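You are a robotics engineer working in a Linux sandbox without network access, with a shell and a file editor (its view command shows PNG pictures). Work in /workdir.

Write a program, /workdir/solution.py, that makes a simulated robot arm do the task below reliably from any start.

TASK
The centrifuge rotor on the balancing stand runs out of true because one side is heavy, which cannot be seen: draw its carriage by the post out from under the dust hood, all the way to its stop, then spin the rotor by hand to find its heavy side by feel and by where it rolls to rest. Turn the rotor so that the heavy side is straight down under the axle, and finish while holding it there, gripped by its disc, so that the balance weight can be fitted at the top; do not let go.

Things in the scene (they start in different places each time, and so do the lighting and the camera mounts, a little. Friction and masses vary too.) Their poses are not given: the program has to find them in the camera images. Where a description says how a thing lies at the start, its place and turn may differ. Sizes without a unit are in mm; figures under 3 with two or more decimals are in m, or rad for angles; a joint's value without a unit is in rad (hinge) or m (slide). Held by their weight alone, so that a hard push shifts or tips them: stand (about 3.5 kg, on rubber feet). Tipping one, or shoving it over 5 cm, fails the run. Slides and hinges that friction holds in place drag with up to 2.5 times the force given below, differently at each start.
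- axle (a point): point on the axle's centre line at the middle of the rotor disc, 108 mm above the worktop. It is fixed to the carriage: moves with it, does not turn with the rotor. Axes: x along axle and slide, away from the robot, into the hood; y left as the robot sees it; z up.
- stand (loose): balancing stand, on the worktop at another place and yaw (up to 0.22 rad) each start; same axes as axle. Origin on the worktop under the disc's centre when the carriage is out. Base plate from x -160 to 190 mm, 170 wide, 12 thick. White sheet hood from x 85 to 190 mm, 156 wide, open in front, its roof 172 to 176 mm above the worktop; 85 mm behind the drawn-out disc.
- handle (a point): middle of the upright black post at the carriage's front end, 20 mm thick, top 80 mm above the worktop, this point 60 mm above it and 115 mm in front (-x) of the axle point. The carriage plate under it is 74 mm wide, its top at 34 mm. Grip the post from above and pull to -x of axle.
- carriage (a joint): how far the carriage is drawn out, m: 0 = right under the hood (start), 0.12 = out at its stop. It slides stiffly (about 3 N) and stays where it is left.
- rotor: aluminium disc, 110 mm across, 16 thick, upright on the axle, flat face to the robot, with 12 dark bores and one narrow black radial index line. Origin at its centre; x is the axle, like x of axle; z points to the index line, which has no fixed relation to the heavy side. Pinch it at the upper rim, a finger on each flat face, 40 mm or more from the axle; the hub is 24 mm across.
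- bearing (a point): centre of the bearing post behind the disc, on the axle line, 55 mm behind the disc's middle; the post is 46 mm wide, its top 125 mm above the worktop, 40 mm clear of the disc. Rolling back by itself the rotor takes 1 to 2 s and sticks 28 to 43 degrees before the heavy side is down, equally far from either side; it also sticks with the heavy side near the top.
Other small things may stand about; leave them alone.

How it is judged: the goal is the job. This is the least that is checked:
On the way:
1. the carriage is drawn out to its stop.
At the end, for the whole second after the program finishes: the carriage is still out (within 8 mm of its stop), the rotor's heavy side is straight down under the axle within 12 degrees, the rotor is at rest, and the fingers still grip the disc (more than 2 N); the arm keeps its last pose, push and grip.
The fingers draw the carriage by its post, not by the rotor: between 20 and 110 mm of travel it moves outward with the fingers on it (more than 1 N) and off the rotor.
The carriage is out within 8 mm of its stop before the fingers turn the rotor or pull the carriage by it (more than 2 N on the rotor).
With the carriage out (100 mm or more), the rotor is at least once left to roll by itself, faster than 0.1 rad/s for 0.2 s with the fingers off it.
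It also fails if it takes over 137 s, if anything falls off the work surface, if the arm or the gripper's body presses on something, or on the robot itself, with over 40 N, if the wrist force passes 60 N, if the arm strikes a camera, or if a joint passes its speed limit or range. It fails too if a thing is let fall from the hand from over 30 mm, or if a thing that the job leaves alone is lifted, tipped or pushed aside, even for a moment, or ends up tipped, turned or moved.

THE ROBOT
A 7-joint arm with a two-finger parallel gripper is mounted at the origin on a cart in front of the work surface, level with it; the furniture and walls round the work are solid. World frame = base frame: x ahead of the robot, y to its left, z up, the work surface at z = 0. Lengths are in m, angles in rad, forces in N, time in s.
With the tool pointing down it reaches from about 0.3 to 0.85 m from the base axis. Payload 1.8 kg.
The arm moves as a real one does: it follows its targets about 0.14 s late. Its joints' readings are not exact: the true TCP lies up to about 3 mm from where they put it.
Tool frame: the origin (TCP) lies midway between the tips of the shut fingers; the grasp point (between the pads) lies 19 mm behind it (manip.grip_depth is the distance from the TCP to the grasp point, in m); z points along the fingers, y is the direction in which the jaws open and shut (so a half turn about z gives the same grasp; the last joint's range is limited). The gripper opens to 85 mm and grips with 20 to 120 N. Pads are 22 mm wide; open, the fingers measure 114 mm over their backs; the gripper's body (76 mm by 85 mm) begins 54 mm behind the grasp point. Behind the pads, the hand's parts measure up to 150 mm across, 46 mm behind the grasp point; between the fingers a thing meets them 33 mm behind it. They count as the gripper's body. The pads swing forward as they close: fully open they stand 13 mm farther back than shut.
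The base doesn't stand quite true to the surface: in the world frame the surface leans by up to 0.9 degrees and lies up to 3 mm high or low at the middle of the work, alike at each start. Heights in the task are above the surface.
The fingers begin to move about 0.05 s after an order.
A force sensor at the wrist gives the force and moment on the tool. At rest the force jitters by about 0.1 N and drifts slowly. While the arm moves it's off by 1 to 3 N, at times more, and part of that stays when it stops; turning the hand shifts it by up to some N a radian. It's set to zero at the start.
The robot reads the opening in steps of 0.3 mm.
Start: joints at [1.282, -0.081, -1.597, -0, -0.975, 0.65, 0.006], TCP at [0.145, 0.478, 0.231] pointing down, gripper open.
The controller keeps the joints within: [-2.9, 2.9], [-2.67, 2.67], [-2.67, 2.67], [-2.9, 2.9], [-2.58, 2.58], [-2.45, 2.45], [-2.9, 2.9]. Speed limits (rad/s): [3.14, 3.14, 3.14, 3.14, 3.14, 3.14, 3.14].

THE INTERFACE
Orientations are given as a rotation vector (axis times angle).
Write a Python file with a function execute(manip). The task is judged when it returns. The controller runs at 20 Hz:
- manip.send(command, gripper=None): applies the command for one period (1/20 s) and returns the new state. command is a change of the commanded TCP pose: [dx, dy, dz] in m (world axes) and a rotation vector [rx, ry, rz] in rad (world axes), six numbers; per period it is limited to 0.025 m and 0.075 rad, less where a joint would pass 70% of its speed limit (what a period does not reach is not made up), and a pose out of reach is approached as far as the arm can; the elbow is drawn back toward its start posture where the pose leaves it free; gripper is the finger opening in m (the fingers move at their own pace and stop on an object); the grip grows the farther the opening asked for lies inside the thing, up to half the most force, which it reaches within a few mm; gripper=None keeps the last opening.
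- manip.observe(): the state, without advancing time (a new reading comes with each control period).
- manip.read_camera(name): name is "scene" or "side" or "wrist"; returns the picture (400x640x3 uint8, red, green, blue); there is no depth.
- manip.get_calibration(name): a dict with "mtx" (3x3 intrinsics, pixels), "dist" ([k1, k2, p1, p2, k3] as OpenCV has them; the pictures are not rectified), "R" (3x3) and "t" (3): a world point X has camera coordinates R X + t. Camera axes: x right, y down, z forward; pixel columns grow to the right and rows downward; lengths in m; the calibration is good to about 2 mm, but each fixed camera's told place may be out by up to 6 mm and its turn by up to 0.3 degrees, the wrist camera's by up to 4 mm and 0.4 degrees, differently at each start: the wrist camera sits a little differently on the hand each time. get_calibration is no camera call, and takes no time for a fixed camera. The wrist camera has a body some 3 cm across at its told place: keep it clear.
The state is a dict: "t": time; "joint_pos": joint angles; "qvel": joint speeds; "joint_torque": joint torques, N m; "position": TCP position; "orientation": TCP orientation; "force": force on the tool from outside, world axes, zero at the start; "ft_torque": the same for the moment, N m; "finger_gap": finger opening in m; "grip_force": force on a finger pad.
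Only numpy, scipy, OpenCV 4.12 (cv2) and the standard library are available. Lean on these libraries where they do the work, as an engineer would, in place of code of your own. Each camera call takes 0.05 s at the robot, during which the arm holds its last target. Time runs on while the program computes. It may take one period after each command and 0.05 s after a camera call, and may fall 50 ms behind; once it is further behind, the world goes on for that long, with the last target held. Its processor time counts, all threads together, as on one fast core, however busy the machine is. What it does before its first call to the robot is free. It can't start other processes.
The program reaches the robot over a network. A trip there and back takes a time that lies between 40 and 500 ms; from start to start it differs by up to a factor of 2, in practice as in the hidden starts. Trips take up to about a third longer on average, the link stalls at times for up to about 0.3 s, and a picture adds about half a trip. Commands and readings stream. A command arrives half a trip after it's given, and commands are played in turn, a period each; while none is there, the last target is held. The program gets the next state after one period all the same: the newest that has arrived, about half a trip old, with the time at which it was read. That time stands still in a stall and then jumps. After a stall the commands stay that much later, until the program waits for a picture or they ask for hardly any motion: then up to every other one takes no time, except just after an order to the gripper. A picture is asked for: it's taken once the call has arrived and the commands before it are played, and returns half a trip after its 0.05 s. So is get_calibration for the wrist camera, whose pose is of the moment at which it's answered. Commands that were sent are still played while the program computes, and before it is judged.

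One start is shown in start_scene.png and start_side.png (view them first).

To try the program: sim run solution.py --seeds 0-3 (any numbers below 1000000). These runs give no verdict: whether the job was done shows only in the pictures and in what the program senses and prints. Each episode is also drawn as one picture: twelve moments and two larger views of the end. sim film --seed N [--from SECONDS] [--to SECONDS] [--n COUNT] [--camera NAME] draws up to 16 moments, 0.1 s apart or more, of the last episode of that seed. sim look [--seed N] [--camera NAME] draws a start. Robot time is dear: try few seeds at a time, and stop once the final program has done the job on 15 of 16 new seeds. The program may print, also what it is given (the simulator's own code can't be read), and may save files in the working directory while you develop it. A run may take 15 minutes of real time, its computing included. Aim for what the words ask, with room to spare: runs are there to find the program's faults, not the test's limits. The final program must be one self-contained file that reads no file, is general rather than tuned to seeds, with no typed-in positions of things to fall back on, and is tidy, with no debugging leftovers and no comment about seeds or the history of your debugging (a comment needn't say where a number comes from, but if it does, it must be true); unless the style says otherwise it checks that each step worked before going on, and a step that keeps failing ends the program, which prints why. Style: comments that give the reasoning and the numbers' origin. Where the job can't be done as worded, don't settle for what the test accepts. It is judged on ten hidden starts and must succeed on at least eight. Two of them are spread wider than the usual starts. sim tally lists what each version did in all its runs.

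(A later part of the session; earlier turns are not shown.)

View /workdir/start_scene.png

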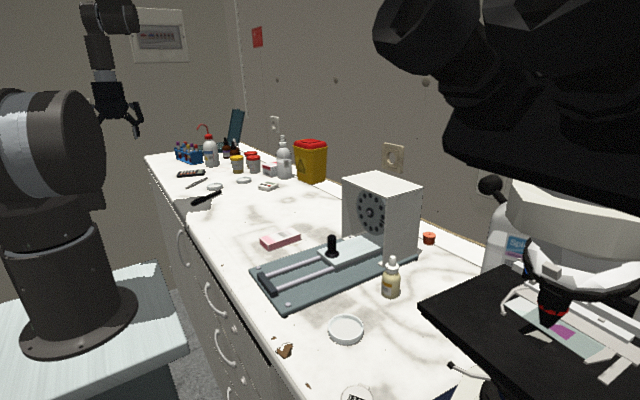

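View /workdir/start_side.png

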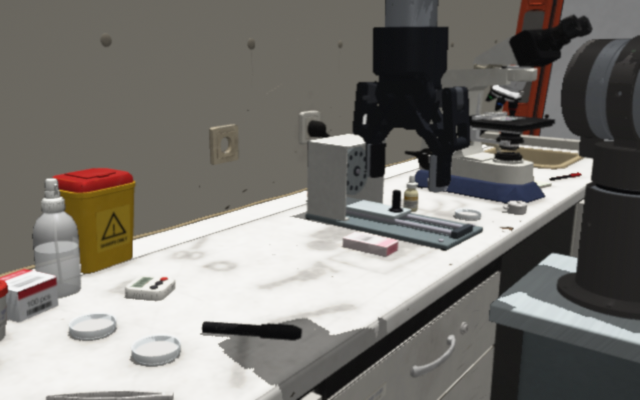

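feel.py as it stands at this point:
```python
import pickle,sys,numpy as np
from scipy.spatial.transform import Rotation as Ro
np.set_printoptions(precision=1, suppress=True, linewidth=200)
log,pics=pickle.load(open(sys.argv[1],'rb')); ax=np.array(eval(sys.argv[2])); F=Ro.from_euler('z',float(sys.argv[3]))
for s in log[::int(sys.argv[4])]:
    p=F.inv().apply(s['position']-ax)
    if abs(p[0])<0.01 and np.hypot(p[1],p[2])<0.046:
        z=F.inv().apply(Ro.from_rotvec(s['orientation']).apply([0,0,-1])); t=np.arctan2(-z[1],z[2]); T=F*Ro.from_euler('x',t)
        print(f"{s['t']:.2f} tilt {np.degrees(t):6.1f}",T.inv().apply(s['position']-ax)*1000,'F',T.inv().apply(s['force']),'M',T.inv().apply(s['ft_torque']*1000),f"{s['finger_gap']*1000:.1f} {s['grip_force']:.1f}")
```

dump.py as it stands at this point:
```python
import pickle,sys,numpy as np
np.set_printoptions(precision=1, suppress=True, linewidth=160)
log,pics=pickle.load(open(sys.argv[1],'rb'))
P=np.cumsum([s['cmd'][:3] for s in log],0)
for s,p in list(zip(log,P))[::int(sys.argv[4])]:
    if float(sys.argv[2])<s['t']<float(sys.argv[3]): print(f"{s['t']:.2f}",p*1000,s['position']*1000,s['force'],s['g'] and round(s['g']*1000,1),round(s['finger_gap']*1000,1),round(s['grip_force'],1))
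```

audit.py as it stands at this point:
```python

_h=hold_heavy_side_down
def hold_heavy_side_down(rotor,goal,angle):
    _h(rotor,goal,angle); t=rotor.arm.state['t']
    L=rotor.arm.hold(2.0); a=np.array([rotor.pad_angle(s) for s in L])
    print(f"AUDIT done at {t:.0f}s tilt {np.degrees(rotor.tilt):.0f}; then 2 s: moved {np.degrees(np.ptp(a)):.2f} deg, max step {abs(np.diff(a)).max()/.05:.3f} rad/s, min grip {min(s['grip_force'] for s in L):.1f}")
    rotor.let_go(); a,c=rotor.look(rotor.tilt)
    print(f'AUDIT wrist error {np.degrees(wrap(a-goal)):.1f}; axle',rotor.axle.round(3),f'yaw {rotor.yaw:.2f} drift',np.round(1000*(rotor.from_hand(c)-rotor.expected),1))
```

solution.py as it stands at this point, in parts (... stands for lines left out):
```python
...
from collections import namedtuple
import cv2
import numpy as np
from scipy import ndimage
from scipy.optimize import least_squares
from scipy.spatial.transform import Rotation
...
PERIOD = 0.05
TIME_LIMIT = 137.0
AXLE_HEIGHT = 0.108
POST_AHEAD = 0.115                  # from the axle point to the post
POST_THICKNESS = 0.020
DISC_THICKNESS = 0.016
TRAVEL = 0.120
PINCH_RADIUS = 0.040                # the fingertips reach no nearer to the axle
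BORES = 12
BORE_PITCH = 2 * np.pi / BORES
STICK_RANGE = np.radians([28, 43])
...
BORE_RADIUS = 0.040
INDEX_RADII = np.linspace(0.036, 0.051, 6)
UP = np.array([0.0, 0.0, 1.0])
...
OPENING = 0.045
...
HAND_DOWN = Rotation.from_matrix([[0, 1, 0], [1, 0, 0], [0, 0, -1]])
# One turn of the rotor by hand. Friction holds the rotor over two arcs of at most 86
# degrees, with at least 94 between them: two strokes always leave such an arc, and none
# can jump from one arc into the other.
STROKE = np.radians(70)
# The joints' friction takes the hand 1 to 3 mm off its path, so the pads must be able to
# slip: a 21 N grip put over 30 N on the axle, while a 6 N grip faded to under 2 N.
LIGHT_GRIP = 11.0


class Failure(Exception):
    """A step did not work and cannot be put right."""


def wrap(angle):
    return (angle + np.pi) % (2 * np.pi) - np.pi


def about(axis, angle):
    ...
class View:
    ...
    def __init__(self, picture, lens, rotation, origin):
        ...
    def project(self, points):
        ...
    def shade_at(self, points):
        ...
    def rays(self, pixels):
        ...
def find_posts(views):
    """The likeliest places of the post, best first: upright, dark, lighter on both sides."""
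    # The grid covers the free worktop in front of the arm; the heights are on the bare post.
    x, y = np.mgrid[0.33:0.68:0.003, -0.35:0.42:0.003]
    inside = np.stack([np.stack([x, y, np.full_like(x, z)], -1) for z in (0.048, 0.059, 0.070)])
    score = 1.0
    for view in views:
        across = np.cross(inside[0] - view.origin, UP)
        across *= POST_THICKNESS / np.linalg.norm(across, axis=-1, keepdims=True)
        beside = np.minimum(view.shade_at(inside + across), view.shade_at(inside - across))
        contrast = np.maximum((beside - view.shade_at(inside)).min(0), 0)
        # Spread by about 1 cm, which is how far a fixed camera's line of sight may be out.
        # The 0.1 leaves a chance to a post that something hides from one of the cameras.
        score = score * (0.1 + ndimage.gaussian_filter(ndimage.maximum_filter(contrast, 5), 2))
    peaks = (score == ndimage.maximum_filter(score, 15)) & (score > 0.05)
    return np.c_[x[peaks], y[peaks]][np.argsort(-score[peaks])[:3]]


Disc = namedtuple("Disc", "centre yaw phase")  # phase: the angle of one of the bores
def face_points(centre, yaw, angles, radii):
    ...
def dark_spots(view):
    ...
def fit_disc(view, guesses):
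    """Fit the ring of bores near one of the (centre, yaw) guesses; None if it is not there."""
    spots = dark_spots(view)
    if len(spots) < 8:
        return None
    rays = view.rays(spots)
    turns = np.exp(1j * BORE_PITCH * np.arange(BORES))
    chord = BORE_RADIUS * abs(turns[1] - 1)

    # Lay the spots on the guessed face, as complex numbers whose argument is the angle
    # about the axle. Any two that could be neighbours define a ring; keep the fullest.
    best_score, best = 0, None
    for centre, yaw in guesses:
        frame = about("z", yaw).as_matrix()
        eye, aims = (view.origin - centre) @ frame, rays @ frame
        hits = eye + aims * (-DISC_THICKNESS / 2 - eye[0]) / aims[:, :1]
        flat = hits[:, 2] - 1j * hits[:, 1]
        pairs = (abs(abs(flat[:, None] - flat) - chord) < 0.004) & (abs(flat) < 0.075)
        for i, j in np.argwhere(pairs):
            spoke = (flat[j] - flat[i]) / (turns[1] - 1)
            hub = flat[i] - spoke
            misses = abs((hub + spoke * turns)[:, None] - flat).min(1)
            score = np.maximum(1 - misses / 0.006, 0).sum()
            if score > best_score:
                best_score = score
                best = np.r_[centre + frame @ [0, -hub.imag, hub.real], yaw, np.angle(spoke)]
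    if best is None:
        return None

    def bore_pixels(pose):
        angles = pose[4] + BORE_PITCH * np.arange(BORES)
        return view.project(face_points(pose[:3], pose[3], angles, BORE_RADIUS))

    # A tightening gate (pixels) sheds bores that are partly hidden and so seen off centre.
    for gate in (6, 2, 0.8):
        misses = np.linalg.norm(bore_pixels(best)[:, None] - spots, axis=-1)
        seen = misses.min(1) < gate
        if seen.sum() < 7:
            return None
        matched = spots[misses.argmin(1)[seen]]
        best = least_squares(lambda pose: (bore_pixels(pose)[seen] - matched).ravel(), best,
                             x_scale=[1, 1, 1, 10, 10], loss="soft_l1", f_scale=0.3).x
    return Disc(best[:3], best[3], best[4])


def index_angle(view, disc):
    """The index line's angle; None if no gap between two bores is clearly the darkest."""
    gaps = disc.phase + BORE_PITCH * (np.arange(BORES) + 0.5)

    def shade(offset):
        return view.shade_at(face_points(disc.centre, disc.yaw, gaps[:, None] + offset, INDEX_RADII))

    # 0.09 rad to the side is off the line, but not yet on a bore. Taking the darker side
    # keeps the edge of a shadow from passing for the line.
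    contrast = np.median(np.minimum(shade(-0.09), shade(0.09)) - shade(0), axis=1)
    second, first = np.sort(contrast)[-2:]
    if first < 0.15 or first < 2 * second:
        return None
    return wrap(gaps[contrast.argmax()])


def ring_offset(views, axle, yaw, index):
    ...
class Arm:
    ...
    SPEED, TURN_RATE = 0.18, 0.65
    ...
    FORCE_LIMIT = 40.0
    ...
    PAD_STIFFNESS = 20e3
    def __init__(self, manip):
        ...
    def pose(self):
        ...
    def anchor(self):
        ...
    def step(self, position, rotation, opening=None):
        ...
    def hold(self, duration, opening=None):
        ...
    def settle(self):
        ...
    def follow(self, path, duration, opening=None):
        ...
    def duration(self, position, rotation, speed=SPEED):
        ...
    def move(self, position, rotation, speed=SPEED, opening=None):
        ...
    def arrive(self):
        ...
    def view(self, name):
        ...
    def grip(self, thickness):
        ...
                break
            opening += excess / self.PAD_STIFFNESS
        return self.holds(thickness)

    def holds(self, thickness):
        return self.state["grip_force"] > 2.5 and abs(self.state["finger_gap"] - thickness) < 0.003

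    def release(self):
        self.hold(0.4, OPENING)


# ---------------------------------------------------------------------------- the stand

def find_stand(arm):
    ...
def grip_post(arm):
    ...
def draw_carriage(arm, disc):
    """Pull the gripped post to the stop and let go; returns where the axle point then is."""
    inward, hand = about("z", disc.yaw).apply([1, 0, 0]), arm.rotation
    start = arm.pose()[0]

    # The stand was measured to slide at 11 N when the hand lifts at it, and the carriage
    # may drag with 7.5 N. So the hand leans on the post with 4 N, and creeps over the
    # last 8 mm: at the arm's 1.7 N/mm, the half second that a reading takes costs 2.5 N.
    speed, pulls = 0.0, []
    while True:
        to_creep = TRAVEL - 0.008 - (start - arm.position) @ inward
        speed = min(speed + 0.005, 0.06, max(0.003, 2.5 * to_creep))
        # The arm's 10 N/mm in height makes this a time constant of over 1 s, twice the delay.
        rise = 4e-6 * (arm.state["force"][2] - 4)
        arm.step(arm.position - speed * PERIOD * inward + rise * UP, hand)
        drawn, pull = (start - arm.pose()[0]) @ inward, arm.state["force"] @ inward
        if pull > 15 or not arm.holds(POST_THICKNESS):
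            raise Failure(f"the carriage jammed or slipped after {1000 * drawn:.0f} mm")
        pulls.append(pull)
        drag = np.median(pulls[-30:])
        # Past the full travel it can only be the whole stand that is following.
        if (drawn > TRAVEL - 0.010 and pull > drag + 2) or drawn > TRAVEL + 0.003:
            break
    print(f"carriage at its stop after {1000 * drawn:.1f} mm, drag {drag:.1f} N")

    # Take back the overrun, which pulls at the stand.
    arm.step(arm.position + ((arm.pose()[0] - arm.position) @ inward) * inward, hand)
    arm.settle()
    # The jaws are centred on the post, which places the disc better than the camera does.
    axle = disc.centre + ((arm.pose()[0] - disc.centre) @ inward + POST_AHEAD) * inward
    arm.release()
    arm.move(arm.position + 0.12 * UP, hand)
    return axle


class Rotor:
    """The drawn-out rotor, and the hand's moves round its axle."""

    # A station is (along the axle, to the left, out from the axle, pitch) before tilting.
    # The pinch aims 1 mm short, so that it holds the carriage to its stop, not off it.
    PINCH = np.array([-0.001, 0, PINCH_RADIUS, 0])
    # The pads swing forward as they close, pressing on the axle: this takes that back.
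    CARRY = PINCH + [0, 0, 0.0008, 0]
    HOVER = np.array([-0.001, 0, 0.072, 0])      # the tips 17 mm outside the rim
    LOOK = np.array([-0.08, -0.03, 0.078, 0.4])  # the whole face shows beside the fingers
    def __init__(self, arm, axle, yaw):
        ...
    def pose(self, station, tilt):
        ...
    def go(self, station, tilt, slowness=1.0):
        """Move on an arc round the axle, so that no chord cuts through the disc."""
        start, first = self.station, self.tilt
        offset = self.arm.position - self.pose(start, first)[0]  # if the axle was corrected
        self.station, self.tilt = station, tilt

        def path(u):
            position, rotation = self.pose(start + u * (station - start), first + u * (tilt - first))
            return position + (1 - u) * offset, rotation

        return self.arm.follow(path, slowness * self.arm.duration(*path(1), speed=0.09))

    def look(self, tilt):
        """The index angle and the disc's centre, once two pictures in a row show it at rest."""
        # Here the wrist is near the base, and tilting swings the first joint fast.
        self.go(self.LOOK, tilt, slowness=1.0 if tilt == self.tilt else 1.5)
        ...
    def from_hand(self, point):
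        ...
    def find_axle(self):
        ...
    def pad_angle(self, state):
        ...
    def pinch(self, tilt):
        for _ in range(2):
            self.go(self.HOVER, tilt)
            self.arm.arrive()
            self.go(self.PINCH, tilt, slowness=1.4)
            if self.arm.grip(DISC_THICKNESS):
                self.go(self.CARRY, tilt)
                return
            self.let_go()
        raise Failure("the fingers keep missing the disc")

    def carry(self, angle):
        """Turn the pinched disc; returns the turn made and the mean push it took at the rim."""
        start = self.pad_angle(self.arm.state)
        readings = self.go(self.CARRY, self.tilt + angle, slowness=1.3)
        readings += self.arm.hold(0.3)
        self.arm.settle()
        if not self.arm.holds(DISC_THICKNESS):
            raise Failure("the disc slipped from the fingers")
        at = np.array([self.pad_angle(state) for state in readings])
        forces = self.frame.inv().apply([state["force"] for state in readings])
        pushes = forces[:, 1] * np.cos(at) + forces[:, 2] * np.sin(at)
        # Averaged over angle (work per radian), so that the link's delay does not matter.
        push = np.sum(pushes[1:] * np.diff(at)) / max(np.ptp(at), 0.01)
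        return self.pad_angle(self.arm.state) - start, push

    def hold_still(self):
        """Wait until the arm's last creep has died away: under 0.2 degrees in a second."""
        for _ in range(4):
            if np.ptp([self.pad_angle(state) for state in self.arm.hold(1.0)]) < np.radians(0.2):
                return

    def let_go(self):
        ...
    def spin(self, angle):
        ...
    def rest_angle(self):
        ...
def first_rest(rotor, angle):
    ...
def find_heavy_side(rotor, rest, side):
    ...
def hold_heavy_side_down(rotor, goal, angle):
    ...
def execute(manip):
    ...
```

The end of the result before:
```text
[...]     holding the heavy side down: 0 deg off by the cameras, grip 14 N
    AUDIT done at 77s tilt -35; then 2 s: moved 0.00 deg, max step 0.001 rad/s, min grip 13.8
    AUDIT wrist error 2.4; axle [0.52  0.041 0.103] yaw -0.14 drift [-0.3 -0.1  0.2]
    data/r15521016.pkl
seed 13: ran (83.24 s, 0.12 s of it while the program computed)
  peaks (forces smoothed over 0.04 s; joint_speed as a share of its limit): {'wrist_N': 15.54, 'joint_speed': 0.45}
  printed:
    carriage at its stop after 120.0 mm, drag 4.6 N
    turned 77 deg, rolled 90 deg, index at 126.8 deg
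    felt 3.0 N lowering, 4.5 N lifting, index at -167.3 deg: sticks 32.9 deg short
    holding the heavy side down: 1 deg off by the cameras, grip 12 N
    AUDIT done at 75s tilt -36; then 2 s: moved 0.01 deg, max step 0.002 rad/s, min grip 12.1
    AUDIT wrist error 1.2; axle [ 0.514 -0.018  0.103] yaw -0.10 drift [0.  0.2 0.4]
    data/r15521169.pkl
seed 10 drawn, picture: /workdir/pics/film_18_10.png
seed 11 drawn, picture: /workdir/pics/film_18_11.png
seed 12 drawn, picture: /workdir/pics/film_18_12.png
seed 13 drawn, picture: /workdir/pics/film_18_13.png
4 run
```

```bash
cd /workdir; cat > branch.py <<'E'

_fr=first_rest
def first_rest(rotor,angle):
    rest,side=_fr(rotor,angle); print('AUDIT restart from the bottom arc')
    return _fr(rotor,rest)
E
cat solution.py audit.py branch.py wrap.py > dev.py; sim run dev.py --seeds 14-15
cat > margins.py <<'E'
import pickle,glob,numpy as np,cv2
src=open('solution.py').read().replace("    return np.c_[x[peaks]","    print('post scores',np.sort(score[peaks])[::-1][:3].round(2),end=' ')\n    return np.c_[x[peaks]").replace("    if first < 0.15","    M.append((first,second))\n    if first < 0.15").replace("    return Disc(best","    N.append(int(seen.sum()))\n    return Disc(best")
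M=[];N=[];exec(src)
for f in sorted(glob.glob('data/r15[2-9]*')+glob.glob('data/r1[6-9]*')):
    log,pics=pickle.load(open(f,'rb')); V=[View(p[1],*p[2]) for p in pics]; M.clear();N.clear()
    post=find_posts(V[:2])[0]
    d=fit_disc(V[2],[(np.r_[post,AXLE_HEIGHT]+about("z",y).apply([POST_AHEAD,0,0]),y) for y in np.arange(-.4,.41,.04)])
    X=about('z',d.yaw).apply([1,0,0]); err=(d.centre-POST_AHEAD*X)[:2]-post; bad=0
    for v in V[3:]:
        if abs(v.mtx[0,0]-V[2].mtx[0,0])<1e-6:
            e=fit_disc(v,[(d.centre-.12*X,d.yaw)]); bad+= e is None or index_angle(v,e) is None
    m=np.array(M); print(post.round(2),'err',(err*1000).round(),'bores',N[0],min(N[1:]),'index',m[:,0].min().round(2),m[:,1].max().round(2),'bad',bad,'of',len(m))
E
python3 margins.py
```

```text
seed 14: ran (104.13 s, 0.11 s of it while the program computed)
  peaks (forces smoothed over 0.04 s; joint_speed as a share of its limit): {'wrist_N': 25.07, 'joint_speed': 0.57}
  printed:
    carriage at its stop after 120.3 mm, drag 3.5 N
    turned 71 deg, rolled 71 deg, index at -15.3 deg
    AUDIT restart from the bottom arc
    turned 73 deg, rolled -10 deg, index at 47.8 deg
    turned 72 deg, rolled -72 deg, index at 47.9 deg
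    felt 5.1 N lowering, 5.3 N lifting, index at -15.1 deg: sticks 31.5 deg short
    holding the heavy side down: 0 deg off by the cameras, grip 12 N
    AUDIT done at 97s tilt 21; then 2 s: moved 0.21 deg, max step 0.038 rad/s, min grip 11.8
    AUDIT wrist error 0.1; axle [ 0.442 -0.127  0.105] yaw 0.16 drift [ 1.4 -2.8  0.3]
    data/r15655941.pkl
seed 15: ran (108.02 s, 0.19 s of it while the program computed)
  peaks (forces smoothed over 0.04 s; joint_speed as a share of its limit): {'wrist_N': 27.53, 'joint_speed': 0.48}
  printed:
    carriage at its stop after 117.4 mm, drag 4.8 N
    turned 74 deg, rolled 71 deg, index at -160.7 deg
    AUDIT restart from the bottom arc
    turned 71 deg, rolled -7 deg, index at -96.8 deg
    turned 72 deg, rolled -72 deg, index at -96.8 deg
    felt 4.6 N lowering, 5.1 N lifting, index at -160.2 deg: sticks 31.7 deg short
    holding the heavy side down: 0 deg off by the cameras, grip 18 N
    AUDIT done at 100s tilt 32; then 2 s: moved 0.00 deg, max step 0.001 rad/s, min grip 18.3
    AUDIT wrist error -1.1; axle [0.494 0.145 0.101] yaw -0.20 drift [-1.6 -0.4 -0.5]
    data/r15656086.pkl
seed 14 drawn, picture: /workdir/pics/film_20_14.png
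seed 15 drawn, picture: /workdir/pics/film_20_15.png
2 run
post scores [4.21 0.12 0.08] [ 0.49 -0.12] err [0. 1.] bores 12 12 index 1.15 0.01 bad 0 of 10
post scores [4.63 0.11 0.07] [ 0.45 -0.15] err [ -0. -13.] bores 12 11 index 1.24 0.03 bad 0 of 12
post scores [5.49 0.21 0.08] [0.47 0.22] err [3. 3.] bores 11 11 index 0.38 0.02 bad 0 of 12
post scores [4.63 0.11 0.07] [ 0.45 -0.15] err [ -0. -13.] bores 12 11 index 1.23 0.02 bad 0 of 10
post scores [3.87 0.44 0.09] [0.52 0.03] err [-2.  4.] bores 12 12 index 1.43 0.01 bad 0 of 10
post scores [5.79 0.08 0.07] [ 0.51 -0.02] err [ 8. -1.] bores 12 10 index 0.69 0.02 bad 0 of 10
post scores [1.62 0.09 0.06] [ 0.49 -0.11] err [-0. -6.] bores 12 11 index 1.32 0.01 bad 0 of 12
post scores [1.98 0.06 0.05] [ 0.45 -0.12] err [ -1. -12.] bores 12 12 index 0.69 0.01 bad 0 of 14
post scores [3.53 0.89 0.24] [0.5  0.15] err [-1. -2.] bores 12 11 index 0.43 0.01 bad 0 of 14
```

```bash
cd /workdir; python3 feel.py data/r15655941.pkl "[0.442,-0.127,0.105]" 0.16 6 | awk '$NF>1' | cut -c1-70,95-; python3 dump.py data/r15656086.pkl 10.5 23 6;  python3 feel.py data/r15656086.pkl "[0.494,0.145,0.101]" -0.2 6 | awk '$NF>1' | tail -25
```

```text
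31.92 tilt  -48.9 [ 1.9  0.8 40.2] F [-0.6 -1.1  4. ] M [464.1  90.8  
32.27 tilt  -48.9 [ 1.9  0.8 40.2] F [-0.3 -1.4  4.3] M [427.5  24.6  
32.52 tilt  -48.9 [ 1.9  0.8 40.2] F [ 0.  -1.2  4.4] M [442.4 -53.8  
32.86 tilt  -48.9 [ 1.9  0.8 40.2] F [ 1.1 -0.6  3.1] M [ 565.  -266.3
33.09 tilt  -48.0 [ 1.8  0.7 40.3] F [ 3.3  1.7 -0.5] M [ 907.2 -665.6
33.48 tilt  -40.1 [ 1.6  0.7 40.4] F [ 5.4 -0.1  9.4] M [  338.7 -1117
33.75 tilt  -30.8 [ 1.3  0.5 40.7] F [ 5.8 -0.3  9.7] M [  227.  -1197
34.08 tilt  -17.3 [ 0.8  0.1 41.2] F [6.2 0.6 7. ] M [  310.1 -1046.9 
34.33 tilt   -7.1 [ 0.3  0.  41.6] F [6.9 1.9 3.8] M [  400.  -1279.8 
34.66 tilt    5.6 [-0.3 -0.3 41.9] F [7.4 3.  8.5] M [  576.2 -1356.9 
34.98 tilt   15.1 [-0.6  0.1 42. ] F [7.  3.  9.7] M [  553.7 -1454.2 
35.28 tilt   20.1 [-0.7 -0.3 42.1] F [8.  3.5 9.9] M [  511.9 -1459.3 
35.52 tilt   20.8 [-0.7 -0.2 42.1] F [7.6 2.7 9.3] M [  340.9 -1445.5 
36.19 tilt   20.8 [-0.7 -0.2 42.1] F [7.1 2.5 7.3] M [  315.3 -1384.  
44.67 tilt  -48.9 [ 1.9  1.1 40. ] F [-0.7 -0.1  8.6] M [693.5 129.2  
44.96 tilt  -48.9 [ 1.9  1.1 40. ] F [-0.8 -0.1  8.8] M [699.7 130.6  
45.27 tilt  -48.9 [ 1.9  1.1 40. ] F [-0.6  0.2  9.5] M [745.3 116.3  
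45.56 tilt  -48.9 [ 1.9  1.1 40. ] F [-0.3  0.6 11.1] M [811.4  76.9  
45.86 tilt  -46.4 [ 1.9  1.2 40. ] F [-0.1 -0.3 18.6] M [ 445.9  198.1
46.16 tilt  -38.9 [ 1.7  0.9 40.2] F [-0.2 -0.6 21.5] M [ 535.5   23.7
46.42 tilt  -29.4 [ 1.4  0.6 40.5] F [ 2.2  1.3 22.2] M [ 775.2 -557.9
46.75 tilt  -16.0 [ 0.8  0.2 41.1] F [ 2.7  3.2 16. ] M [1105.4 -687.3
47.05 tilt   -3.4 [ 0.2  0.2 41.5] F [ 4.6  6.1 17.7] M [ 1356.9 -1041
47.34 tilt    7.6 [-0.3 -0.4 41.6] F [ 4.8  6.4 21.2] M [ 1293.3 -1245
47.65 tilt   16.3 [-0.6 -1.3 41.5] F [ 6.9  6.3 21.9] M [ 1212.8 -1363
47.94 tilt   20.3 [-0.7 -1.9 41.4] F [ 7.5  6.1 21.3] M [ 1057.4 -1516
48.60 tilt   20.7 [-0.7 -1.8 41.4] F [ 6.9  5.3 18. ] M [  855.7 -1407
48.91 tilt   20.6 [-0.7 -1.9 41.3] F [7.7 4.7 6. ] M [  315.5 -1094.6 
56.60 tilt  -48.9 [ 2.1  1.2 40.1] F [-0.5 -0.7  0.9] M [674.9 409.3  
57.26 tilt  -48.9 [ 2.   1.2 40. ] F [-0.9  0.   8.7] M [706.3 168.9  
57.59 tilt  -48.9 [ 2.   1.2 40. ] F [-0.8  0.2  9.3] M [735.5 148.6  
57.88 tilt  -48.9 [ 1.9  1.2 40. ] F [-0.6  0.6  9.7] M [824.   80.5  
58.19 tilt  -48.4 [ 2.   1.5 39.8] F [-1.1  0.2 17.9] M [ 572.3  298.9
58.47 tilt  -43.8 [ 1.9  1.4 40. ] F [-0.9  1.1 18.6] M [ 511.9  212.8
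58.79 tilt  -33.8 [ 1.6  1.  40.3] F [ 1.2  1.5 21.6] M [ 739.5 -244.3
59.05 tilt  -23.7 [ 1.1  0.7 40.7] F [ 2.7  2.4 24.2] M [ 915.  -631.6
59.39 tilt   -9.3 [ 0.4  0.4 41.3] F [ 4.4  5.5 16.2] M [1301.3 -889.4
59.70 tilt    2.9 [-0.1  0.5 41.6] F [ 5.3  6.7 20.2] M [ 1502.4 -1167
59.99 tilt   12.6 [-0.5 -0.3 41.6] F [ 5.9  7.6 20.7] M [ 1402.7 -1320
60.30 tilt   19.1 [-0.7 -1.3 41.4] F [ 7.1  7.5 20.6] M [ 1261.9 -1505
60.57 tilt   20.7 [-0.7 -1.3 41.4] F [ 7.4  6.8 20.1] M [ 1138.  -1498
61.24 tilt   20.7 [-0.7 -1.2 41.4] F [ 7.   6.3 18.3] M [ 1054.9 -1442
68.66 tilt   16.0 [-0.5 -0.4 39.7] F [2.8 0.2 2.8] M [-135.3 -592.8  1
68.97 tilt   16.0 [-0.5 -0.4 39.7] F [ 3.9 -0.2  3.2] M [-266.8 -826.3
69.29 tilt   16.0 [-0.5 -0.3 39.7] F [ 5.1 -0.8  2.5] M [ -424.9 -1068
69.59 tilt   15.9 [-0.5 -0.1 39.7] F [ 4.  -2.2  6.8] M [-730.3 -888.2
69.87 tilt   12.6 [-0.4 -0.1 39.6] F [ 4.2 -4.6  6.1] M [-1038.5  -978
70.18 tilt    3.3 [-0.1 -0.2 39.5] F [ 5.6 -6.5  1.9] M [-1328.3 -1157
70.49 tilt   -8.9 [ 0.4  0.5 39.2] F [ 7.1 -6.4 -4. ] M [-1269.8 -1455
70.78 tilt  -21.2 [ 0.9  1.3 38.9] F [ 6.7 -6.7 -7.3] M [-1066.1 -1342
71.05 tilt  -31.3 [ 0.7  2.4 39.3] F [  6.3  -4.8 -15.5] M [ -400.  -1
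71.38 tilt  -40.6 [ 0.7  2.7 39.3] F [  5.9  -4.  -14.6] M [ -167.3 -1
71.69 tilt  -43.5 [ 0.8  2.7 39.3] F [  6.   -3.7 -15.7] M [  -35.6 -1
72.37 tilt  -43.7 [ 0.8  2.7 39.3] F [  7.8  -3.1 -14. ] M [  108.9 -1
72.62 tilt  -43.7 [ 0.8  2.7 39.3] F [  7.9  -3.1 -14. ] M [   96.3 -1
77.18 tilt   16.0 [-1.2  0.1 39.5] F [-0.1 -0.   1.2] M [-142.6  -30.2
77.86 tilt   16.0 [-1.2  0.1 39.4] F [-0.2  0.4  3.6] M [-63.3 -10.7 1
78.12 tilt   16.1 [-1.2  0.1 39.4] F [0.1 0.2 4. ] M [-112.5 -105.6  1
78.45 tilt   16.1 [-1.3  0.1 39.4] F [ 0.9 -0.4  2.9] M [-232.1 -250.6
78.75 tilt   15.0 [-1.2  0.3 39.5] F [ 1.2 -4.1 -1.8] M [-968.  -322.1
79.00 tilt    9.9 [-1.1  0.3 39.6] F [ 1.7 -5.6 -7. ] M [-1214.2  -519
79.35 tilt   -1.9 [-0.7  0.1 39.7] F [  3.5  -6.3 -11.5] M [-1440.5  -
79.63 tilt  -13.6 [-0.2  0.5 39.8] F [  3.8  -8.  -14.5] M [-1252.9  -
79.94 tilt  -26.1 [-0.1  2.4 40.9] F [  1.2  -2.1 -16.4] M [ 118.9 -20
80.21 tilt  -35.3 [ 0.2  2.6 41.4] F [  0.4  -3.1 -14.7] M [ 214.5 -12
80.55 tilt  -40.3 [ 0.3  1.8 41.7] F [ -0.2  -2.  -15.8] M [433.   10.
80.80 tilt  -43.3 [ 0.4  2.  41.7] F [  0.1  -2.8 -12.1] M [107.9  16.
81.66 tilt  -43.6 [ 0.4  1.9 41.7] F [  1.8  -2.2 -11.4] M [ 312.3 -34
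89.26 tilt  -10.3 [-0.8  1.2 38.7] F [ 0.  -0.3 -7. ] M [117.7 -50.3  
89.58 tilt  -10.3 [-0.8  1.2 38.7] F [  0.3  -0.3 -11.1] M [  94.8 -13
89.88 tilt  -10.3 [-0.9  1.2 38.9] F [  1.2   0.  -19.8] M [ 228.4 -31
90.18 tilt  -10.3 [-0.9  0.4 39.4] F [  3.    2.2 -19.8] M [ 684.5 -66
90.42 tilt   -6.0 [-1.2  0.5 39.8] F [  5.4   1.1 -22.2] M [ 252.5 -99
90.78 tilt    7.5 [-1.9  0.6 39.1] F [  5.4   0.6 -21.5] M [  321.2 -1
91.03 tilt   15.8 [-2.9 -0.2 38.9] F [  4.1   1.1 -18.7] M [  53.7 -90
91.38 tilt   20.8 [-3.  -0.1 38.7] F [  4.6   1.7 -18.9] M [  42.  -97
92.03 tilt   20.9 [-3.1 -0.3 38.8] F [  3.4  -0.4 -20.4] M [-379.1 -72
92.34 tilt   20.9 [-3.1 -0.3 38.8] F [  3.1  -0.4 -20.7] M [-377.3 -72
92.60 tilt   20.9 [-3.2 -0.4 38.9] F [  3.   -0.5 -21.1] M [-403.9 -67
92.92 tilt   20.9 [-3.2 -0.6 39. ] F [  2.2  -1.1 -21.1] M [-534.  -53
93.24 tilt   20.9 [-3.2 -0.6 39. ] F [  2.   -0.9 -21.9] M [-520.9 -51
93.54 tilt   20.9 [-3.3 -0.9 39.1] F [  1.2  -1.7 -21.2] M [-687.7 -34
93.83 tilt   20.9 [-3.3 -0.9 39.1] F [  1.   -1.7 -21.7] M [-678.3 -34
94.11 tilt   20.9 [-3.3 -0.9 39.1] F [  1.   -1.6 -22.2] M [-675.7 -32
94.42 tilt   20.9 [-3.3 -1.1 39.3] F [  0.3  -2.1 -21.7] M [-830.2 -19
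94.71 tilt   20.9 [-3.3 -1.1 39.3] F [  0.3  -2.2 -21.8] M [-822.7 -17
95.04 tilt   20.9 [-3.3 -1.1 39.3] F [  0.2  -2.2 -22.3] M [-816.8 -18
95.30 tilt   20.9 [-3.3 -1.1 39.3] F [  0.2  -2.1 -22.5] M [-809.4 -17
95.62 tilt   20.9 [-3.3 -1.4 39.4] F [ -0.4  -2.9 -21.8] M [-940.7  -6
96.97 tilt   20.9 [-3.3 -1.4 39.5] F [ -0.4  -2.5 -22.2] M [-907.1  -6
97.22 tilt   20.9 [-3.3 -1.4 39.5] F [ -0.4  -2.6 -22. ] M [-903.5  -5
97.59 tilt   20.9 [-3.3 -1.4 39.5] F [ -0.3  -2.8 -22.1] M [-916.3  -5
97.88 tilt   20.9 [-3.3 -1.4 39.5] F [ -0.4  -2.6 -22.3] M [-908.6  -5
98.18 tilt   20.9 [-3.3 -1.4 39.5] F [ -0.4  -2.7 -22.4] M [-901.2  -5
98.48 tilt   20.9 [-3.2 -1.4 39.5] F [ -0.4  -2.5 -22.6] M [-900.2  -5
98.79 tilt   20.9 [-3.2 -1.5 39.6] F [ -0.9  -2.8 -21.5] M [-938.7    
99.09 tilt   20.9 [-3.2 -1.5 39.6] F [ -0.6  -3.  -21.9] M [-954.4  -2
10.69 [ 345.6 -334.9 -181.6] [495.5 143.1  50.8] [ 3.7 -3.6  2.7] None 19.7 8.2
10.94 [ 336.  -333.  -181.6] [495.5 143.1  50.8] [ 3.6 -3.6  2.7] None 19.7 8.2
11.27 [ 319.1 -329.6 -181.5] [494.9 143.2  50.6] [ 4.1 -2.  11.7] None 19.7 8.7
11.57 [ 301.5 -326.1 -181.4] [489.8 144.2  50.6] [ 5.3 -1.3 10.8] None 19.7 8.6
11.88 [ 283.8 -322.5 -181.3] [472.5 147.7  50.5] [ 5.  -1.7  8. ] None 19.7 8.4
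12.18 [ 266.2 -319.  -181.2] [454.5 151.4  50.3] [ 5.3 -1.8  5.9] None 19.7 8.3
12.47 [ 252.  -316.1 -181.2] [436.9 155.   50.2] [ 5.5 -0.7  3.7] None 19.7 8.2
12.79 [ 245.5 -314.8 -181.2] [417.9 158.9  50. ] [5.5 0.4 0.8] None 19.7 8.1
13.08 [ 242.6 -314.3 -181.3] [403.1 161.9  49.8] [4.9 0.3 0.2] None 19.7 8.1
13.32 [ 241.3 -314.  -181.4] [396.  163.4  49.8] [ 5.2  0.5 -0.9] None 19.7 8.1
13.62 [ 240.4 -313.8 -181.5] [391.9 164.2  49.7] [ 5.   0.8 -1.1] None 19.7 8.2
13.98 [ 239.5 -313.6 -181.6] [390.  164.6  49.7] [ 4.9  0.9 -0.7] None 19.7 8.2
14.23 [ 238.6 -313.5 -181.7] [389.3 164.8  49.7] [ 4.9  0.6 -0.1] None 19.7 8.2
14.58 [ 237.8 -313.3 -181.8] [388.  165.   49.7] [ 5.1  0.8 -0. ] None 19.7 8.3
14.86 [ 236.9 -313.1 -181.9] [386.8 165.3  49.7] [5.2 0.6 0.5] None 19.7 8.3
15.17 [ 236.  -312.9 -182. ] [385.9 165.4  49.7] [5.  1.  0.8] None 19.7 8.3
15.48 [ 235.1 -312.8 -182.1] [385.  165.6  49.6] [5.  0.4 1.5] None 19.7 8.4
15.78 [ 234.2 -312.6 -182.1] [384.1 165.8  49.6] [5.  0.7 1.5] None 19.7 8.4
16.08 [ 233.3 -312.4 -182.2] [382.9 166.   49.6] [4.9 1.1 1.8] None 19.7 8.4
16.38 [ 232.5 -312.2 -182.2] [382.1 166.2  49.6] [5.  0.7 2.2] None 19.7 8.4
16.69 [ 231.6 -312.  -182.3] [381.2 166.4  49.6] [4.9 0.6 2.5] None 19.7 8.5
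16.96 [ 230.7 -311.9 -182.3] [380.5 166.6  49.6] [5.4 0.1 2.3] None 19.7 8.5
17.24 [ 229.8 -311.7 -182.4] [380.5 166.6  49.6] [ 6.9 -1.3  1.5] None 19.7 8.4
17.56 [ 234.9 -312.7 -182.4] [380.5 166.6  49.6] [ 8.5 -2.9  0.4] None 19.7 8.4
18.23 [ 234.9 -312.7 -182.4] [380.5 166.6  49.5] [ 6.4 -2.9  9. ] 45.0 19.7 8.9
18.53 [ 234.9 -312.7 -180.3] [380.5 166.6  49.5] [ 6.4 -2.9  8.8] None 19.7 8.9
18.92 [ 234.9 -312.7 -115.4] [374.8 165.1  47.1] [-1. -0. -0.] None 45.0 0.0
19.23 [ 234.9 -312.7  -62.4] [377.6 165.2  52.3] [-0.5 -0.8 -1.9] None 45.0 0.0
19.52 [ 238.7 -326.4  -65.4] [381.6 166.9 123.9] [ 0.8  0.6 -0.5] None 45.0 0.0
19.78 [ 246.6 -355.2  -71.7] [382.6 167.  168.1] [-0.3  0.7  1.7] None 45.0 0.0
20.12 [ 253.8 -381.   -77.4] [385.8 150.1 168.7] [-0.  -0.1  0.2] None 45.0 0.0
20.42 [ 255.6 -387.5  -78.9] [391.4 121.  162.9] [ 0.4  0.4 -0.1] None 45.0 0.0
20.72 [ 255.6 -387.5  -78.9] [399.1  93.6 155.6] [-0.6 -0.6  0.9] None 45.0 0.0
21.00 [ 255.6 -387.5  -78.9] [401.2  88.6 155.2] [-0.   0.2  0.9] None 45.0 0.0
21.32 [ 255.6 -387.5  -78.9] [400.3  91.3 152.1] [-0.4 -0.7  1.3] None 45.0 0.0
22.27 [ 255.6 -387.5  -78.9] [400.8  90.8 152.4] [-0.3 -0.4  1.1] None 45.0 0.0
92.22 tilt    3.3 [-1.7  0.4 40.2] F [-1.5 -0.4  4.6] M [-136.6  182.    79.8] 15.6 14.0
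92.52 tilt    3.8 [-1.8  0.9 40.2] F [ 1.9 -2.3  3.6] M [-792.1 -534.9  -42.7] 15.6 13.7
92.76 tilt    9.5 [-1.9  1.  40.4] F [ 1.6 -3.2  2.7] M [-839.  -431.8  -39.1] 15.6 13.7
93.09 tilt   22.9 [-2.3  1.1 40.6] F [-2.5  0.4  6.1] M [-307.2  297.8   70.5] 15.6 14.5
93.41 tilt   33.1 [-2.6  1.2 40.8] F [-3.8  2.6 -0.2] M [101.2 636.5 153.5] 15.6 13.3
94.13 tilt   35.1 [-2.7  1.  40.8] F [-3.1  5.1  4.5] M [600.8 519.  224.3] 15.6 14.7
94.44 tilt   35.1 [-2.7  1.  40.8] F [-3.2  5.2  4.7] M [616.7 514.3 237.2] 15.6 14.7
94.67 tilt   35.1 [-2.7  1.  40.8] F [-2.9  5.2  4.6] M [625.3 503.1 215. ] 15.6 14.7
95.04 tilt   35.1 [-2.7  0.9 40.8] F [-2.7  5.4  4.7] M [654.7 480.6 233.7] 15.6 14.7
96.67 tilt   35.1 [-2.8  0.9 40.7] F [-2.6  6.1  7.2] M [791.2 478.  242.7] 15.6 15.0
96.95 tilt   35.1 [-2.7  0.9 40.7] F [-2.5  5.9  7.1] M [784.  484.7 240.7] 15.6 15.0
97.23 tilt   34.5 [-2.7  0.4 40.6] F [-3.5  6.4 14.9] M [1011.2  728.7  327.3] 15.6 17.8
97.57 tilt   32.8 [-2.7 -0.1 40.6] F [-3.4  5.1 15.8] M [735.1 618.9 288.9] 15.6 18.1
98.29 tilt   32.6 [-2.7 -0.1 40.6] F [-3.4  5.5 16.3] M [822.4 635.  286.8] 15.6 18.3
98.63 tilt   32.6 [-2.7 -0.1 40.6] F [-3.5  5.5 16.5] M [814.  634.  300.6] 15.6 18.3
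98.91 tilt   32.6 [-2.7 -0.1 40.6] F [-3.3  5.6 16.2] M [831.8 636.7 299.3] 15.6 18.3
99.22 tilt   32.6 [-2.7 -0.1 40.6] F [-3.2  5.5 16.2] M [811.9 635.9 295.5] 15.6 18.3
100.83 tilt   32.6 [-2.7 -0.1 40.6] F [-3.4  5.5 16.3] M [818.3 642.6 304.9] 15.6 18.3
101.13 tilt   32.6 [-2.7 -0.1 40.6] F [-3.3  5.5 16.3] M [823.5 652.6 298.1] 15.6 18.3
101.45 tilt   32.6 [-2.6 -0.1 40.6] F [-3.6  5.4 16.7] M [830.5 696.2 303.8] 15.6 18.3
101.70 tilt   32.6 [-2.6 -0.1 40.6] F [-3.6  5.5 16.4] M [827.1 685.3 289.8] 15.6 18.3
102.01 tilt   32.6 [-2.6 -0.1 40.6] F [-3.5  5.4 16.5] M [824.6 684.8 298.1] 15.6 18.3
102.30 tilt   32.6 [-2.7 -0.1 40.6] F [-3.6  5.5 16.5] M [833.2 684.  295.5] 15.6 18.3
102.63 tilt   32.6 [-2.6 -0.1 40.6] F [-3.6  5.5 16.5] M [834.8 687.2 293.7] 15.6 18.3
102.89 tilt   32.6 [-2.6 -0.1 40.6] F [-3.6  5.5 16.6] M [825.7 685.3 296.5] 15.6 18.3
```

```bash
cd /workdir; python3 - <<'E'
s=open('solution.py').read()
s=s.replace('''    # The pads swing forward as they close, pressing on the axle: this takes that back.
    CARRY = PINCH + [0, 0, 0.0008, 0]
''','').replace('''                self.go(self.CARRY, tilt)
''','')
s=s.replace('''LIGHT_GRIP = 11.0
''','''LIGHT_GRIP = 11.0
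# While it grips, the hand gives way along its fingers so as to lean on the stand with
# LEAN, rather than lift it. GIVE is in m per N and period: with the 10 N/mm measured for
# the arm, that is a time constant of 1.25 s, twice the delay from command to reading.
LEAN, GIVE = 4.0, 4e-6
''')
s=s.replace('''So the hand leans on the post with 4 N, and creeps over the
    # last 8 mm: at the arm's 1.7 N/mm, the half second that a reading takes costs 2.5 N.''','''So the hand creeps over the last 8 mm: at the 1.7 N/mm that
    # the arm has in this direction, the half second that a reading takes costs 2.5 N.''')
s=s.replace('''        # The arm's 10 N/mm in height makes this a time constant of over 1 s, twice the delay.
        rise = 4e-6 * (arm.state["force"][2] - 4)
        arm.step(arm.position - speed * PERIOD * inward + rise * UP, hand)''','''        arm.step(arm.position - speed * PERIOD * inward + GIVE * arm.overload() * UP, hand)''')
s=s.replace('''    def release(self):''','''    def overload(self):
        """By how much the hand presses along its fingers harder than it should."""
        return -self.state["force"] @ self.pose()[1].apply([0, 0, 1]) - LEAN

    def release(self):''')
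s=s.replace('''        return self.arm.follow(path, slowness''','''        self.arm.follow(path, slowness''')
s=s.replace('''    def carry(self, angle):''','''    def swing(self, angle, duration):
        """Tilt the pinching hand by angle, while its distance from the axle gives way."""
        first = self.tilt

        def path(u):
            # At most 4 mm, which leaves the pads 11 mm of the rim.
            radius = np.clip(self.station[2] + GIVE * self.arm.overload(),
                             PINCH_RADIUS - 0.004, PINCH_RADIUS + 0.004)
            self.station, self.tilt = np.r_[self.PINCH[:2], radius, 0], first + u * angle
            return self.pose(self.station, self.tilt)

        return self.arm.follow(path, duration)

    def carry(self, angle):''')
s=s.replace('''        readings = self.go(self.CARRY, self.tilt + angle, slowness=1.3)
        readings += self.arm.hold(0.3)
''','''        readings = self.swing(angle, 0.8 + abs(angle) / 0.55) + self.swing(0, 0.3)
''')
s=s.replace('''        """Wait until the arm's last creep has died away: under 0.2 degrees in a second."""
''','''        """Ease off the axle, then wait until the arm creeps under 0.2 degrees in a second."""
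        for _ in range(4):
            if abs(self.arm.overload()) > 5:
                self.swing(0, 0.6)
''')
open('solution.py','w').write(s)
E
cat >> audit.py <<'E'
_sw=Rotor.swing; _peaks=[]
def _swing(self,angle,duration):
    L=_sw(self,angle,duration)
    if angle: 
        f=[-s['force']@Rotation.from_rotvec(s['orientation']).apply([0,0,1]) for s in L]; _peaks.append([round(min(f)),round(max(f))])
    return L
Rotor.swing=_swing
_h2=hold_heavy_side_down
def hold_heavy_side_down(*a):
    _h2(*a); print('AUDIT radial',_peaks)
E
sed -i "s/min grip {min/load {rotor.arm.overload()+LEAN:.0f} N, min grip {min/" audit.py
cat solution.py audit.py wrap.py > dev.py; sim run dev.py --seeds 14,11,1
```

```text
seed 14: ran (79.01 s, 0.12 s of it while the program computed)
  peaks (forces smoothed over 0.04 s; joint_speed as a share of its limit): {'wrist_N': 24.75, 'joint_speed': 0.56}
  printed:
    carriage at its stop after 120.3 mm, drag 3.5 N
    turned 74 deg, rolled 68 deg, index at -15.2 deg
    felt 3.7 N lowering, 3.8 N lifting, index at 47.8 deg: sticks 31.5 deg short
    holding the heavy side down: -2 deg off by the cameras, grip 13 N
    AUDIT done at 72s tilt -40; then 2 s: moved 0.04 deg, max step 0.008 rad/s, load 2 N, min grip 12.8
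    AUDIT wrist error 0.1; axle [ 0.442 -0.126  0.105] yaw 0.16 drift [-0.1 -0.2  0.1]
    AUDIT radial [[4, 25], [7, 25], [4, 21], [-3, 10]]
    data/r15796525.pkl
seed 11: ran (87.48 s, 0.11 s of it while the program computed)
  peaks (forces smoothed over 0.04 s; joint_speed as a share of its limit): {'wrist_N': 26.68, 'joint_speed': 0.46}
  printed:
    carriage at its stop after 119.9 mm, drag 4.2 N
    turned 76 deg, rolled 80 deg, index at 113.2 deg
    felt 2.7 N lowering, 3.2 N lifting, index at -167.1 deg: sticks 39.9 deg short
    holding the heavy side down: -1 deg off by the cameras, grip 12 N
    AUDIT done at 80s tilt -40; then 2 s: moved 0.05 deg, max step 0.008 rad/s, load -8 N, min grip 12.0
    AUDIT wrist error 0.1; axle [ 0.486 -0.108  0.104] yaw -0.20 drift [ 0.   0.4 -0.2]
    AUDIT radial [[5, 15], [7, 27], [3, 25], [-5, 8]]
    data/r15796594.pkl
seed 1: ran (80.6 s, 0.14 s of it while the program computed)
  peaks (forces smoothed over 0.04 s; joint_speed as a share of its limit): {'wrist_N': 18.25, 'joint_speed': 0.44}
  printed:
    carriage at its stop after 119.7 mm, drag 7.0 N
    turned 72 deg, rolled 86 deg, index at -59.9 deg
    felt 5.6 N lowering, 5.8 N lifting, index at 1.9 deg: sticks 30.9 deg short
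    holding the heavy side down: 1 deg off by the cameras, grip 13 N
    AUDIT done at 73s tilt -35; then 2 s: moved 0.00 deg, max step 0.001 rad/s, load 9 N, min grip 13.1
    AUDIT wrist error 0.5; axle [0.467 0.223 0.1  ] yaw 0.20 drift [-0.3 -0.1  0.1]
    AUDIT radial [[-8, 5], [-1, 16], [0, 17], [3, 12]]
    data/r15796523.pkl
seed 1 drawn, picture: /workdir/pics/film_23_1.png
seed 11 drawn, picture: /workdir/pics/film_23_11.png
seed 14 drawn, picture: /workdir/pics/film_23_14.png
3 run
```

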